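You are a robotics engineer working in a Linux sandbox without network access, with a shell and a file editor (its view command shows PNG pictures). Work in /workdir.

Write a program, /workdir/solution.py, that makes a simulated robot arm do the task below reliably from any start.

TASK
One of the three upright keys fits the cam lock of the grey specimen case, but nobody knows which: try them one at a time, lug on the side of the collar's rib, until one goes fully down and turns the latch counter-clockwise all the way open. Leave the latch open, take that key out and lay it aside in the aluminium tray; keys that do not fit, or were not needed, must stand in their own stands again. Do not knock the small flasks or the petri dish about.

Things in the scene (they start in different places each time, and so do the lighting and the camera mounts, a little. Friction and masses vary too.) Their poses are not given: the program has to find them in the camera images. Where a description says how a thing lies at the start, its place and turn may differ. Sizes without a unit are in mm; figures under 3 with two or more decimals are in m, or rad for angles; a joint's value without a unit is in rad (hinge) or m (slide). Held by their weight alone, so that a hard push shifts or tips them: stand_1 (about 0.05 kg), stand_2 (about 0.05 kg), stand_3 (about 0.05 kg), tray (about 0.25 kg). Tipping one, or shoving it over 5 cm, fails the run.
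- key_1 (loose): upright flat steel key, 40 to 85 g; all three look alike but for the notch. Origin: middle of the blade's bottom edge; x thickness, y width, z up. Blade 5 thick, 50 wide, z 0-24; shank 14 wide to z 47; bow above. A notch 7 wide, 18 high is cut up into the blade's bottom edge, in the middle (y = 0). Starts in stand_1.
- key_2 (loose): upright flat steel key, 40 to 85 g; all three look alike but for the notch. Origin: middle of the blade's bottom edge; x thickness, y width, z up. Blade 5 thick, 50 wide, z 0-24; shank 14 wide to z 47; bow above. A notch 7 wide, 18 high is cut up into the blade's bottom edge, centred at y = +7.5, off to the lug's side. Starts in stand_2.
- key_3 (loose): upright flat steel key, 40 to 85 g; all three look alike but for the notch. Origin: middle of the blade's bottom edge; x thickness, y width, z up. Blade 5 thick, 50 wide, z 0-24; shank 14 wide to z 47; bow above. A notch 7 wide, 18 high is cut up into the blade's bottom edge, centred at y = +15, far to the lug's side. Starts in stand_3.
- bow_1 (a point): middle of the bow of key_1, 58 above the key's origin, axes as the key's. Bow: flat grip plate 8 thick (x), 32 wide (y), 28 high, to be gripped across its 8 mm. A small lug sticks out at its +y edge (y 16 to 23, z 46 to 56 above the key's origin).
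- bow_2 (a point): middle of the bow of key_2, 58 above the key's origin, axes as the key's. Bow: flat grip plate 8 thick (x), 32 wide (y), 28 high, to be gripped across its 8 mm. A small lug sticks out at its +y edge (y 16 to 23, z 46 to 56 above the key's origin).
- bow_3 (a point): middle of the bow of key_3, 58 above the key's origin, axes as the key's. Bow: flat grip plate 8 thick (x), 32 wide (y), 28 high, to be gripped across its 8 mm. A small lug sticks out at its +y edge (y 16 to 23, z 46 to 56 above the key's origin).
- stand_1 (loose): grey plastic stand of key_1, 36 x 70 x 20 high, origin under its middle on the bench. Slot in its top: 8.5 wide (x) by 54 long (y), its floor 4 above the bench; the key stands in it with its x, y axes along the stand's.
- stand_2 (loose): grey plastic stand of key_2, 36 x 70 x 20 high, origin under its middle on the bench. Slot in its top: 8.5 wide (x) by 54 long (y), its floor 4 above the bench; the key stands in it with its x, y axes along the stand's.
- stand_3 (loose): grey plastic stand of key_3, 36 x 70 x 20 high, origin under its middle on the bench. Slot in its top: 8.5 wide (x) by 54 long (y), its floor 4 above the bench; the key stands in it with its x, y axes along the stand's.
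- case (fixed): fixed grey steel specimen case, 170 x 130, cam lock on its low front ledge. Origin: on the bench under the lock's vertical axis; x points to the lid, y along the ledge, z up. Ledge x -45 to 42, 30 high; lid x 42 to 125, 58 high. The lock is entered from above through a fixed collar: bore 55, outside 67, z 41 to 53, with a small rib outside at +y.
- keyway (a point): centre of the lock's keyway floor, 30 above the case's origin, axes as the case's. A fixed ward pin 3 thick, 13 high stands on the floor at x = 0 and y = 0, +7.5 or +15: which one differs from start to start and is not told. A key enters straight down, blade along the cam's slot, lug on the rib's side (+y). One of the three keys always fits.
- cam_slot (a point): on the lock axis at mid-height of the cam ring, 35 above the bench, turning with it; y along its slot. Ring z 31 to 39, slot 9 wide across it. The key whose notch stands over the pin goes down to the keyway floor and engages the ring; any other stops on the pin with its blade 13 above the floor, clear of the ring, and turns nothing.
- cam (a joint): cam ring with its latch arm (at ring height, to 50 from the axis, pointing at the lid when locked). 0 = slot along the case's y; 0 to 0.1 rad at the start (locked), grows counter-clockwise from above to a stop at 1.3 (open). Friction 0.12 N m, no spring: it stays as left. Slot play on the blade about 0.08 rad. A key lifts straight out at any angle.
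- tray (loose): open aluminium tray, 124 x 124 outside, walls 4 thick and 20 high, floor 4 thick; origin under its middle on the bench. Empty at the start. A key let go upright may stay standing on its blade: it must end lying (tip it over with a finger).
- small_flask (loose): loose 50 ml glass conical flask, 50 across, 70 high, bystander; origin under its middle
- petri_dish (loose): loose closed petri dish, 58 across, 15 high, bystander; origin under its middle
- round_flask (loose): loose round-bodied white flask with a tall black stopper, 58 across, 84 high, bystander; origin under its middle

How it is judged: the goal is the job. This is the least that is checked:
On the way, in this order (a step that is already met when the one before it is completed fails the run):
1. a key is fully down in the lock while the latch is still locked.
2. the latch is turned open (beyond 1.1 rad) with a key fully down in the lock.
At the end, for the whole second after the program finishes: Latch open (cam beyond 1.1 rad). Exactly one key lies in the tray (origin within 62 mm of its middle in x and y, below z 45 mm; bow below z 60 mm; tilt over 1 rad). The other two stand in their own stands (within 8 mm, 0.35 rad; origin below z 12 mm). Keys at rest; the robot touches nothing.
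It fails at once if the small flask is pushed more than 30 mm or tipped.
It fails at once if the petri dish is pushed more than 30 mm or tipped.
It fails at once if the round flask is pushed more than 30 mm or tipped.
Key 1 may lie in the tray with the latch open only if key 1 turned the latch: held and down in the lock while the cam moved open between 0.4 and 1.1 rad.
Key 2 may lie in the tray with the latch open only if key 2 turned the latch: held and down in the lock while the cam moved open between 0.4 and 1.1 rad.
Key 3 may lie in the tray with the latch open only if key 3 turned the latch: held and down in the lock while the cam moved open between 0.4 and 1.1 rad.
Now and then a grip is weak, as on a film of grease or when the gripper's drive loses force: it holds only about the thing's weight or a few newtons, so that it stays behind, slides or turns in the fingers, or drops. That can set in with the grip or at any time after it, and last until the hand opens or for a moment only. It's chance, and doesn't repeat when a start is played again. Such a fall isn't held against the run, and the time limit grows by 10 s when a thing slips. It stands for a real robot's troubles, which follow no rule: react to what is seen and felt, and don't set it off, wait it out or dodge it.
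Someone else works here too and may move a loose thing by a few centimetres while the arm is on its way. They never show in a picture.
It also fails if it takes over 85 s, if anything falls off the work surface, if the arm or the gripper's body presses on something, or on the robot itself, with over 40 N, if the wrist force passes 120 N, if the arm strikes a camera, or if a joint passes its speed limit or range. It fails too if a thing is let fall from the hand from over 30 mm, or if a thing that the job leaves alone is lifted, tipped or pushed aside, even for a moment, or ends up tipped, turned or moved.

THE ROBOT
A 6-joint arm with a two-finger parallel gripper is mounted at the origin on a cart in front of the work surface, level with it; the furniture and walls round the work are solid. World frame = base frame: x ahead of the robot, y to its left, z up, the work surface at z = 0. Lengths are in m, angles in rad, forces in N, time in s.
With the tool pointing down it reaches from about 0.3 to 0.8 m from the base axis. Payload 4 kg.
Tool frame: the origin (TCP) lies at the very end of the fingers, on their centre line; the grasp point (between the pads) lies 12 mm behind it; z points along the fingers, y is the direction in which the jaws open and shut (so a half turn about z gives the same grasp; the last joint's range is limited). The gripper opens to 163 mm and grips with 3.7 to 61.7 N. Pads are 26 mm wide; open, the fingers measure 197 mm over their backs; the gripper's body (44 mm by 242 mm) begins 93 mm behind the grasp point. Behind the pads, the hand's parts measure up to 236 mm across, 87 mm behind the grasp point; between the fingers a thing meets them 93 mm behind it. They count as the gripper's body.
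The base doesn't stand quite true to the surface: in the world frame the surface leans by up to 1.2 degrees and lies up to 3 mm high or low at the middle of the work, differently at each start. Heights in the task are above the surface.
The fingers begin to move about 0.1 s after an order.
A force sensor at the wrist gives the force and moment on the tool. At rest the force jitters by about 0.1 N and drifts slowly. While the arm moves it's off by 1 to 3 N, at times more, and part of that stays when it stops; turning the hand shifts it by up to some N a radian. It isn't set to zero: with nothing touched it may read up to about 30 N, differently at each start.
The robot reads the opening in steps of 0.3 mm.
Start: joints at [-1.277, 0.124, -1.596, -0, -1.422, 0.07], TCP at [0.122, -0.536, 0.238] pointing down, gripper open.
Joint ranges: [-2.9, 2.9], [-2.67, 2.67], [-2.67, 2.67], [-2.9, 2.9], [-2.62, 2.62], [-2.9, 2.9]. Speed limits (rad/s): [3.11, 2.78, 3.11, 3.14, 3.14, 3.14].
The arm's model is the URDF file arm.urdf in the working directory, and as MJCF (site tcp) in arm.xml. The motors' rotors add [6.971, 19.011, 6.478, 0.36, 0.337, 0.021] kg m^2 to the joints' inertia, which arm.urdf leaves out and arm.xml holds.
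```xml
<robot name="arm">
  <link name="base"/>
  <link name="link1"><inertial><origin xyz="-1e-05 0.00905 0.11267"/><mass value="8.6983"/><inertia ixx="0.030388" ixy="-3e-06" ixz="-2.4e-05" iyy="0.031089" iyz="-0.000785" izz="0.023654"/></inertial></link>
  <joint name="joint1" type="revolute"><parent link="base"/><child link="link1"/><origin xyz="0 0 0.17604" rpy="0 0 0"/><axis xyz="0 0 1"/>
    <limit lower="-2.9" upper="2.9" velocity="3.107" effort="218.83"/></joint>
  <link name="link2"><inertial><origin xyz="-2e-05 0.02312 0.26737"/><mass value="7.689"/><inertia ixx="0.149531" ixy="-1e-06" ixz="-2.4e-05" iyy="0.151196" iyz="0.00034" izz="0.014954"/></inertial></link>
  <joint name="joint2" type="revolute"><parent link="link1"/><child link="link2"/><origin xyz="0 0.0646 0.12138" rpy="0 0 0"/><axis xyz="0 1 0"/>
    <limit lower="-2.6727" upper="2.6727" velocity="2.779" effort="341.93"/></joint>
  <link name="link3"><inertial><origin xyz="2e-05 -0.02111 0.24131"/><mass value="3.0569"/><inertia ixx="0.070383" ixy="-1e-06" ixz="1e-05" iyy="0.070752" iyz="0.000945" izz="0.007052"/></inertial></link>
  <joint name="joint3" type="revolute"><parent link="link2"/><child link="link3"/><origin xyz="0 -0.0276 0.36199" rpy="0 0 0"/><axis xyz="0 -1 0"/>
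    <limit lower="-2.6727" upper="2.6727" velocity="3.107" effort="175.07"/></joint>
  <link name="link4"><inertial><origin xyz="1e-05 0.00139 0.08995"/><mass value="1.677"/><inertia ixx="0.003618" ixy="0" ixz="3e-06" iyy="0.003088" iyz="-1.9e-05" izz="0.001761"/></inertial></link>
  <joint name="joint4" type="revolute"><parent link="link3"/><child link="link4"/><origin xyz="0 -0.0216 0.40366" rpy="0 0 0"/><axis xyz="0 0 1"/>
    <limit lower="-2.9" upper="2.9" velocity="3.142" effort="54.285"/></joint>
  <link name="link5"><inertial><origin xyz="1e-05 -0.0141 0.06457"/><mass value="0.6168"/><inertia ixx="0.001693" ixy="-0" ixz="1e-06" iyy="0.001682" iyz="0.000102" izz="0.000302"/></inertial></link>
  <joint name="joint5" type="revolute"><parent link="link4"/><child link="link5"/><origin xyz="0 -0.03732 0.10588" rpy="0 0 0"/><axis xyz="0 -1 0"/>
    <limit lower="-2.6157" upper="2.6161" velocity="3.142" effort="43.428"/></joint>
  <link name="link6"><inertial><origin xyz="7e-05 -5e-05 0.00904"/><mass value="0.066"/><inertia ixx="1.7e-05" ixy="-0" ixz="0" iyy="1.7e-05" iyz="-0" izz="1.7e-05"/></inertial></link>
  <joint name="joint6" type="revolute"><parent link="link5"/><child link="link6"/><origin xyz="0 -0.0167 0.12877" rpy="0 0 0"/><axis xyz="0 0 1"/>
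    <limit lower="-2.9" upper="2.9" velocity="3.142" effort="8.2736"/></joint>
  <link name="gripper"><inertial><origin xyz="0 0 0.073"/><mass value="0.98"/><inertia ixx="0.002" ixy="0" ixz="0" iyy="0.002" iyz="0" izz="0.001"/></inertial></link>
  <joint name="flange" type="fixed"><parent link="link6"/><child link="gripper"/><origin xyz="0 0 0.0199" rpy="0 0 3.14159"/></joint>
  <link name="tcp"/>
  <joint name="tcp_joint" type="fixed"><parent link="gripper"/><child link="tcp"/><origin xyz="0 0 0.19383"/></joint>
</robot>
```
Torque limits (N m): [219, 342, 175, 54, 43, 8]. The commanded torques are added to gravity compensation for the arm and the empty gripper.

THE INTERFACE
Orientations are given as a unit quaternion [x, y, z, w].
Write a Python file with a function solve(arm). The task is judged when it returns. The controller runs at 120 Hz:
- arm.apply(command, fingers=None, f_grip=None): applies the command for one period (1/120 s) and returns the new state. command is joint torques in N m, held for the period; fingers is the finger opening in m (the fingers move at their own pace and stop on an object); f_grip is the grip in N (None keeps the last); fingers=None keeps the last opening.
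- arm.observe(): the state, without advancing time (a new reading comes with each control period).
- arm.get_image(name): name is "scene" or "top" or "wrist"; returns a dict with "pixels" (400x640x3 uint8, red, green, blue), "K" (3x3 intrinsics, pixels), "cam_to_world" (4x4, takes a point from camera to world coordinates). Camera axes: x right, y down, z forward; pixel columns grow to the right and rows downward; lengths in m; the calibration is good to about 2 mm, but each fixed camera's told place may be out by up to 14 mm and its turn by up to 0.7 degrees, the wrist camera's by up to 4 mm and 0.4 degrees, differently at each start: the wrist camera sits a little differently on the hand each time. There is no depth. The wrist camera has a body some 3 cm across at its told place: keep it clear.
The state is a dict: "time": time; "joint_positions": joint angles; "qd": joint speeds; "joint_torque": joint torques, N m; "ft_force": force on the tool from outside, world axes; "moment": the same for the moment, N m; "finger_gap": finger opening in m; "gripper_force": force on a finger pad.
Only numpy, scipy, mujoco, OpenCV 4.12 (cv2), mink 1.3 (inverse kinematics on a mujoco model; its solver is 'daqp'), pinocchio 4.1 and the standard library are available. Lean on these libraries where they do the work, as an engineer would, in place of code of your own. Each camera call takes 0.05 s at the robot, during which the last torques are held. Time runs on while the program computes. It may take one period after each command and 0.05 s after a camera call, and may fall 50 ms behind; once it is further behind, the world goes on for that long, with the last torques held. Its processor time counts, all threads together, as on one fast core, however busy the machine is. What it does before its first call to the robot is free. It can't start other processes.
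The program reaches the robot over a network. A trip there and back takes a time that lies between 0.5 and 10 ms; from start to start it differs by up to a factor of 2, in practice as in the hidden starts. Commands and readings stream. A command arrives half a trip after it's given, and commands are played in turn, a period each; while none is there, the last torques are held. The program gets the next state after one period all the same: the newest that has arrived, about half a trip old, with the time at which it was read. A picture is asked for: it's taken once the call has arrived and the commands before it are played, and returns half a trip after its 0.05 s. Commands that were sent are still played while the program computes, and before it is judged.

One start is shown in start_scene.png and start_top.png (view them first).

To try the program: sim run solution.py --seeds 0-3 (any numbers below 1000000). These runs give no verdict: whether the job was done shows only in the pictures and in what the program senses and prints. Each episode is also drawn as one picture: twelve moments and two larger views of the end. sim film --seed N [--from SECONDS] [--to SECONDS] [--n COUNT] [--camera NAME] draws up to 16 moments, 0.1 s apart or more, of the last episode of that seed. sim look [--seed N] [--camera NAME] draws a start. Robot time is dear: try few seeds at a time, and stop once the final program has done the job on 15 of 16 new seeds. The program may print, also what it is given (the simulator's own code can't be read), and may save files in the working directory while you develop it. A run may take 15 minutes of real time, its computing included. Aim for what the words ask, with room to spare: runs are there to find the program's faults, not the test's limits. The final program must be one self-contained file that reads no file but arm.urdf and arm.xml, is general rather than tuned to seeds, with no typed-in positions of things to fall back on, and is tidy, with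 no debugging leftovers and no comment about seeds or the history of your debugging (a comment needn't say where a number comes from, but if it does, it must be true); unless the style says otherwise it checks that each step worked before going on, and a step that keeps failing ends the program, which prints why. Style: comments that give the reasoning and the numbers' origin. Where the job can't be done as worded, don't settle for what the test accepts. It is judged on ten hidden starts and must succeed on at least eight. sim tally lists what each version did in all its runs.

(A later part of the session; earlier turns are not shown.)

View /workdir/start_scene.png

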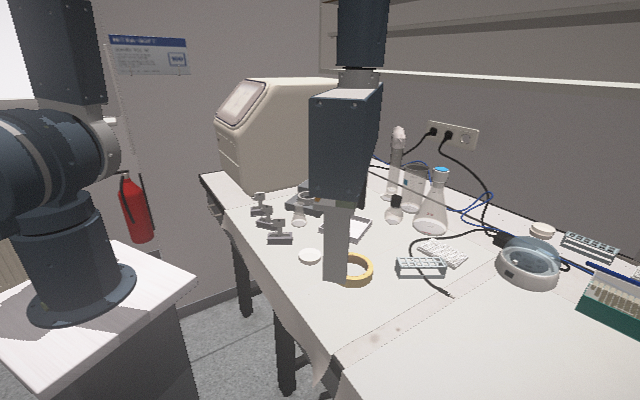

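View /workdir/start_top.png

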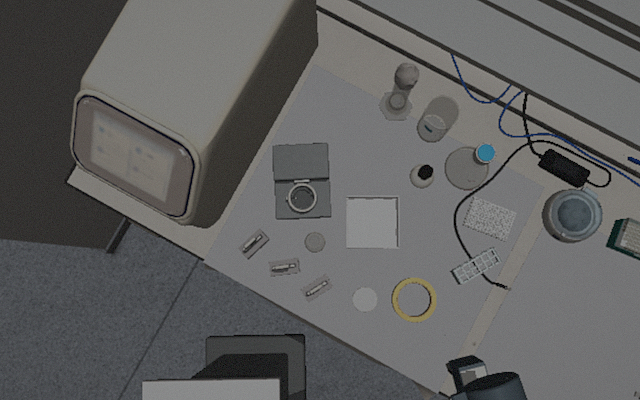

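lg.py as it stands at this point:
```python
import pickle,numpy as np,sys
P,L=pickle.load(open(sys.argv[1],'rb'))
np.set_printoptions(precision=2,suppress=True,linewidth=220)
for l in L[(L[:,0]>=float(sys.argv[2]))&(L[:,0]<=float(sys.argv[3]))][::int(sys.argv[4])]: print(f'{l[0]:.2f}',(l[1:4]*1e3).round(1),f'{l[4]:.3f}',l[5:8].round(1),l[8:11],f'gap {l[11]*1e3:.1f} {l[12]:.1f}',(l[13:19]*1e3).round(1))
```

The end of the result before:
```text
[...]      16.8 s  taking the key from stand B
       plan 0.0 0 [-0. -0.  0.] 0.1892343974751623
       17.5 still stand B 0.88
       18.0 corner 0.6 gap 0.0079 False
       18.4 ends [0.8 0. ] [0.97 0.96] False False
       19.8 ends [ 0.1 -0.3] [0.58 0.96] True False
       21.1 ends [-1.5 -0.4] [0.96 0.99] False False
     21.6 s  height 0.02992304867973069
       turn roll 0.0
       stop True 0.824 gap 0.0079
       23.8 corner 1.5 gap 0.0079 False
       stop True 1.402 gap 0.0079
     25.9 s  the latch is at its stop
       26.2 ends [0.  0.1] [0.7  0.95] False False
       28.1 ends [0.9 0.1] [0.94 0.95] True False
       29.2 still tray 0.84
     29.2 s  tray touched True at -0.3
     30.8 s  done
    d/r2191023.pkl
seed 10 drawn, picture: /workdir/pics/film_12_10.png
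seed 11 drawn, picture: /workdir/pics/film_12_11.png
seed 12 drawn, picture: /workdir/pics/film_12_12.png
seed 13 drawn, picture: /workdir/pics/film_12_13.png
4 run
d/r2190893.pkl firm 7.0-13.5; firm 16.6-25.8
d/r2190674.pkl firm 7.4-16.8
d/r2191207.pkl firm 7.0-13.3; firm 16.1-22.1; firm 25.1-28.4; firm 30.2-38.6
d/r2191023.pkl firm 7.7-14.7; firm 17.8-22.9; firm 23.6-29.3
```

```bash
cd /workdir; python lg.py d/r2191023.pkl 21.5 22.9 4; cat > ends.py <<'E'
import cv2,numpy as np,sys,re
fs=re.findall(r'picture: (\S+)',open('out.txt').read())
o=[]
for f in fs:
    im=cv2.imread(f)[675:]; t=cv2.resize(im[110:370,760:1060],(519,450)); im=np.hstack([im[:,:600][:,60:500],t]);im=np.uint8(255*(im/255.)**.7); cv2.putText(im,f.split('_')[-1],(150,30),0,1,(0,0,255),2); o.append(im)
if len(o)%2:o.append(o[0]*0)
cv2.imwrite('m.png',np.vstack([np.hstack(o[i:i+2]) for i in range(0,len(o),2)]))
E
python ends.py
```

View /workdir/m.png

```text
21.50 [ 592.8 -230.8   73.1] -1.879 [-1.1 13.4  3. ] [ 0.12 -0.05  0.15] gap 7.9 45.0 [ 0.1  0.6 -0.   1.4 -0.3 -1.9]
21.53 [ 592.8 -230.8   72.3] -1.879 [-1.1 13.5  3.1] [ 0.11 -0.02  0.16] gap 7.9 45.0 [ 0.1  0.6 -0.1  1.4 -0.3 -1.9]
21.57 [ 592.8 -230.8   71.4] -1.879 [-1.3 13.6  3.3] [ 0.13 -0.06  0.17] gap 7.9 45.0 [ 0.1  0.6 -0.1  1.4 -0.3 -1.9]
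21.60 [ 592.8 -230.8   70.7] -1.879 [-4.2 13.5 25.1] [0.21 0.37 0.16] gap 7.9 45.0 [ 0.1  0.6 -0.2  1.4 -0.3 -1.9]
21.63 [ 592.9 -230.8   70.8] -1.879 [-0.9 13.9  6.5] [ 0.1  -0.06  0.14] gap 7.9 45.0 [-0.1  0.  -0.1  0.   0.2  0. ]
21.67 [ 592.9 -230.8   70.8] -1.879 [-0.9 14.   6.6] [ 0.11 -0.07  0.15] gap 7.9 45.0 [-0.1  0.  -0.1  0.1  0.2 -0. ]
21.70 [ 592.9 -230.8   70.8] -1.879 [-0.8 13.8  6.7] [ 0.13 -0.08  0.15] gap 7.9 45.0 [-0.1  0.1 -0.   0.2  0.2 -0.2]
21.73 [ 592.9 -230.8   70.8] -1.879 [-0.8 14.   4.7] [ 0.15 -0.13  0.17] gap 7.9 45.0 [-0.   0.2  0.1  0.6  0.1 -0.7]
21.77 [ 592.9 -230.8   70.9] -1.880 [-1.2 13.5  3.4] [ 0.12 -0.04  0.16] gap 7.9 45.0 [ 0.   0.4  0.2  1.   0.1 -1.1]
21.80 [ 592.9 -230.8   70.9] -1.880 [-1.1 14.1  3.4] [ 0.14 -0.03  0.15] gap 7.9 45.0 [-0.   0.6  0.3  1.4  0.1 -0.9]
21.83 [ 592.9 -230.8   70.9] -1.880 [-0.9 13.8  3.3] [ 0.12 -0.03  0.15] gap 7.9 45.0 [ 0.   0.6  0.3  1.5  0.1 -1.1]
21.87 [ 592.9 -230.8   70.9] -1.880 [-0.8 14.   3.1] [ 0.11 -0.04  0.15] gap 7.9 45.0 [ 0.   0.6  0.3  1.5  0.1 -0.9]
21.90 [ 592.9 -230.8   70.9] -1.880 [-1.  13.9  3.1] [ 0.12 -0.06  0.14] gap 7.9 45.0 [0.  0.6 0.3 1.5 0.1 0.5]
21.93 [ 592.9 -230.8   70.9] -1.880 [-1.  13.9  3.5] [ 0.11 -0.04  0.13] gap 7.9 45.0 [0.  0.6 0.4 1.6 0.1 4.2]
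21.97 [ 592.9 -230.8   70.9] -1.877 [-1.  13.8  3.6] [ 0.14 -0.04  0.17] gap 7.9 45.0 [0.  0.6 0.3 1.6 0.1 8.4]
22.00 [ 592.9 -230.8   71. ] -1.868 [-2.  14.2  3.7] [0.21 0.35 0.09] gap 7.9 45.0 [ 0.   0.6  0.3  1.6  0.1 11.2]
22.03 [ 592.7 -230.8   71. ] -1.854 [-3.4 14.8  3.3] [0.26 0.68 0.05] gap 7.9 45.0 [ 0.2  0.6  0.3  1.5 -0.5 13.3]
22.07 [ 592.4 -230.7   71. ] -1.835 [-3.3 14.7  3. ] [0.29 0.78 0.01] gap 7.9 45.0 [ 0.5  0.5  0.3  1.3 -1.2 15. ]
22.10 [ 592.4 -230.7   71. ] -1.810 [-2.7 13.8  3.1] [ 0.28  0.63 -0.  ] gap 7.9 45.0 [ 0.5  0.5  0.3  1.3 -1.3 16.5]
22.13 [ 592.4 -230.7   71. ] -1.778 [-2.7 13.1  1.5] [ 0.26  0.57 -0.03] gap 7.9 45.0 [ 0.5  0.5  0.3  1.3 -1.2 16.9]
22.17 [ 592.4 -230.7   71. ] -1.741 [-2.2 13.5  1.1] [ 0.24  0.51 -0.05] gap 7.9 45.0 [ 0.5  0.5  0.2  1.3 -1.2 16.3]
22.20 [ 592.4 -230.7   71.1] -1.697 [-1.2 13.   1.9] [ 0.24  0.44 -0.06] gap 7.9 45.0 [ 0.5  0.5  0.2  1.3 -1.1 14.9]
22.23 [ 592.4 -230.7   71.1] -1.649 [-1.3 13.3  2.3] [ 0.21  0.34 -0.07] gap 7.9 45.0 [ 0.5  0.5  0.2  1.3 -1.1 13. ]
22.27 [ 592.5 -230.7   71.1] -1.596 [-0.9 14.3  1.7] [ 0.18  0.22 -0.11] gap 7.9 45.0 [ 0.4  0.5  0.2  1.3 -1.  11.1]
22.30 [ 592.5 -230.7   71.1] -1.539 [-1.  12.8  2.7] [ 0.16  0.11 -0.13] gap 7.9 45.0 [ 0.4  0.5  0.2  1.3 -1.   9.1]
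22.33 [ 592.5 -230.7   71.1] -1.480 [-0.5 13.3  2.2] [ 0.17 -0.03 -0.17] gap 7.9 45.0 [ 0.4  0.5  0.1  1.3 -0.9  7.3]
22.37 [ 592.5 -230.7   71.2] -1.419 [-0.4 14.3  2.7] [ 0.17 -0.16 -0.19] gap 7.9 45.0 [ 0.4  0.5  0.1  1.3 -0.9  5.8]
22.40 [ 592.5 -230.7   71.2] -1.356 [-0.1 13.4  2.7] [ 0.21 -0.3  -0.21] gap 7.9 45.0 [ 0.4  0.5  0.1  1.3 -0.8  4.5]
22.43 [ 592.5 -230.7   71.2] -1.292 [-0.5 14.7  1.4] [ 0.23 -0.45 -0.23] gap 7.9 45.0 [ 0.4  0.5  0.1  1.2 -0.8  3.4]
22.47 [ 592.6 -230.7   71.2] -1.229 [ 1.3 13.7  1.7] [ 0.1  -0.55 -0.26] gap 7.9 45.0 [ 0.3  0.5  0.1  1.2 -0.7  2.7]
22.50 [ 592.6 -230.7   71.2] -1.167 [ 1.7 14.6  2.3] [ 0.08 -0.66 -0.3 ] gap 7.9 45.0 [ 0.3  0.4  0.1  1.1 -0.6  2.1]
22.53 [ 592.6 -230.6   71.2] -1.106 [ 1.7 13.9  3. ] [ 0.15 -0.77 -0.31] gap 7.9 45.0 [ 0.3  0.4  0.1  1.  -0.6  1.8]
22.57 [ 592.6 -230.6   71.2] -1.107 [ 0.7 13.9  3.4] [ 0.27 -0.46 -0.19] gap 7.9 45.0 [ 0.  -0.   0.  -0.  -0.1  1.1]
22.60 [ 592.6 -230.6   71.2] -1.107 [ 0.7 13.9  3. ] [ 0.29 -0.49 -0.2 ] gap 7.9 45.0 [ 0.  -0.   0.  -0.  -0.1  0.6]
22.63 [ 592.6 -230.6   71.2] -1.111 [ 0.1 13.2  2.9] [ 0.19 -0.32 -0.15] gap 7.9 45.0 [ 0.1  0.   0.   0.  -0.1 -1.8]
22.67 [ 592.5 -230.6   71.2] -1.123 [-1.5 13.1  2.2] [ 0.12  0.05 -0.14] gap 7.9 45.0 [ 0.1  0.1  0.1  0.1 -0.3 -4. ]
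22.70 [ 592.6 -230.7   71.2] -1.142 [-0.3 13.7  2.7] [ 0.11  0.04 -0.15] gap 7.9 45.0 [ 0.1  0.2 -0.   0.4 -0.3 -5.8]
22.73 [ 592.7 -230.7   71.3] -1.165 [-1.  13.8  2.7] [ 0.11  0.03 -0.12] gap 7.9 45.0 [ 0.1  0.3 -0.1  0.6 -0.3 -6.8]
22.77 [ 592.7 -230.7   71.3] -1.184 [-0.9 13.6  3.3] [ 0.13  0.03 -0.12] gap 7.9 45.0 [ 0.1  0.4 -0.1  0.8 -0.3 -7.6]
22.80 [ 592.7 -230.7   71.3] -1.195 [-1.5 13.8  2.9] [ 0.12  0.05 -0.13] gap 7.9 45.0 [ 0.2  0.5 -0.   0.9 -0.4 -8.4]
22.83 [ 592.7 -230.7   71.3] -1.198 [-1.2 13.4  3.4] [ 0.1   0.02 -0.12] gap 7.9 45.0 [ 0.2  0.5 -0.   1.  -0.5 -9.4]
22.87 [ 592.7 -230.7   71.3] -1.198 [-1.  13.6  3.3] [ 0.12  0.04 -0.13] gap 7.9 45.0 [ 0.2  0.5 -0.   1.  -0.5 -9.4]
22.90 [ 592.7 -230.7   71.3] -1.198 [-1.2 13.5  3.1] [ 0.1   0.05 -0.13] gap 7.9 45.0 [ 0.2  0.5 -0.   1.  -0.4 -9.4]
```

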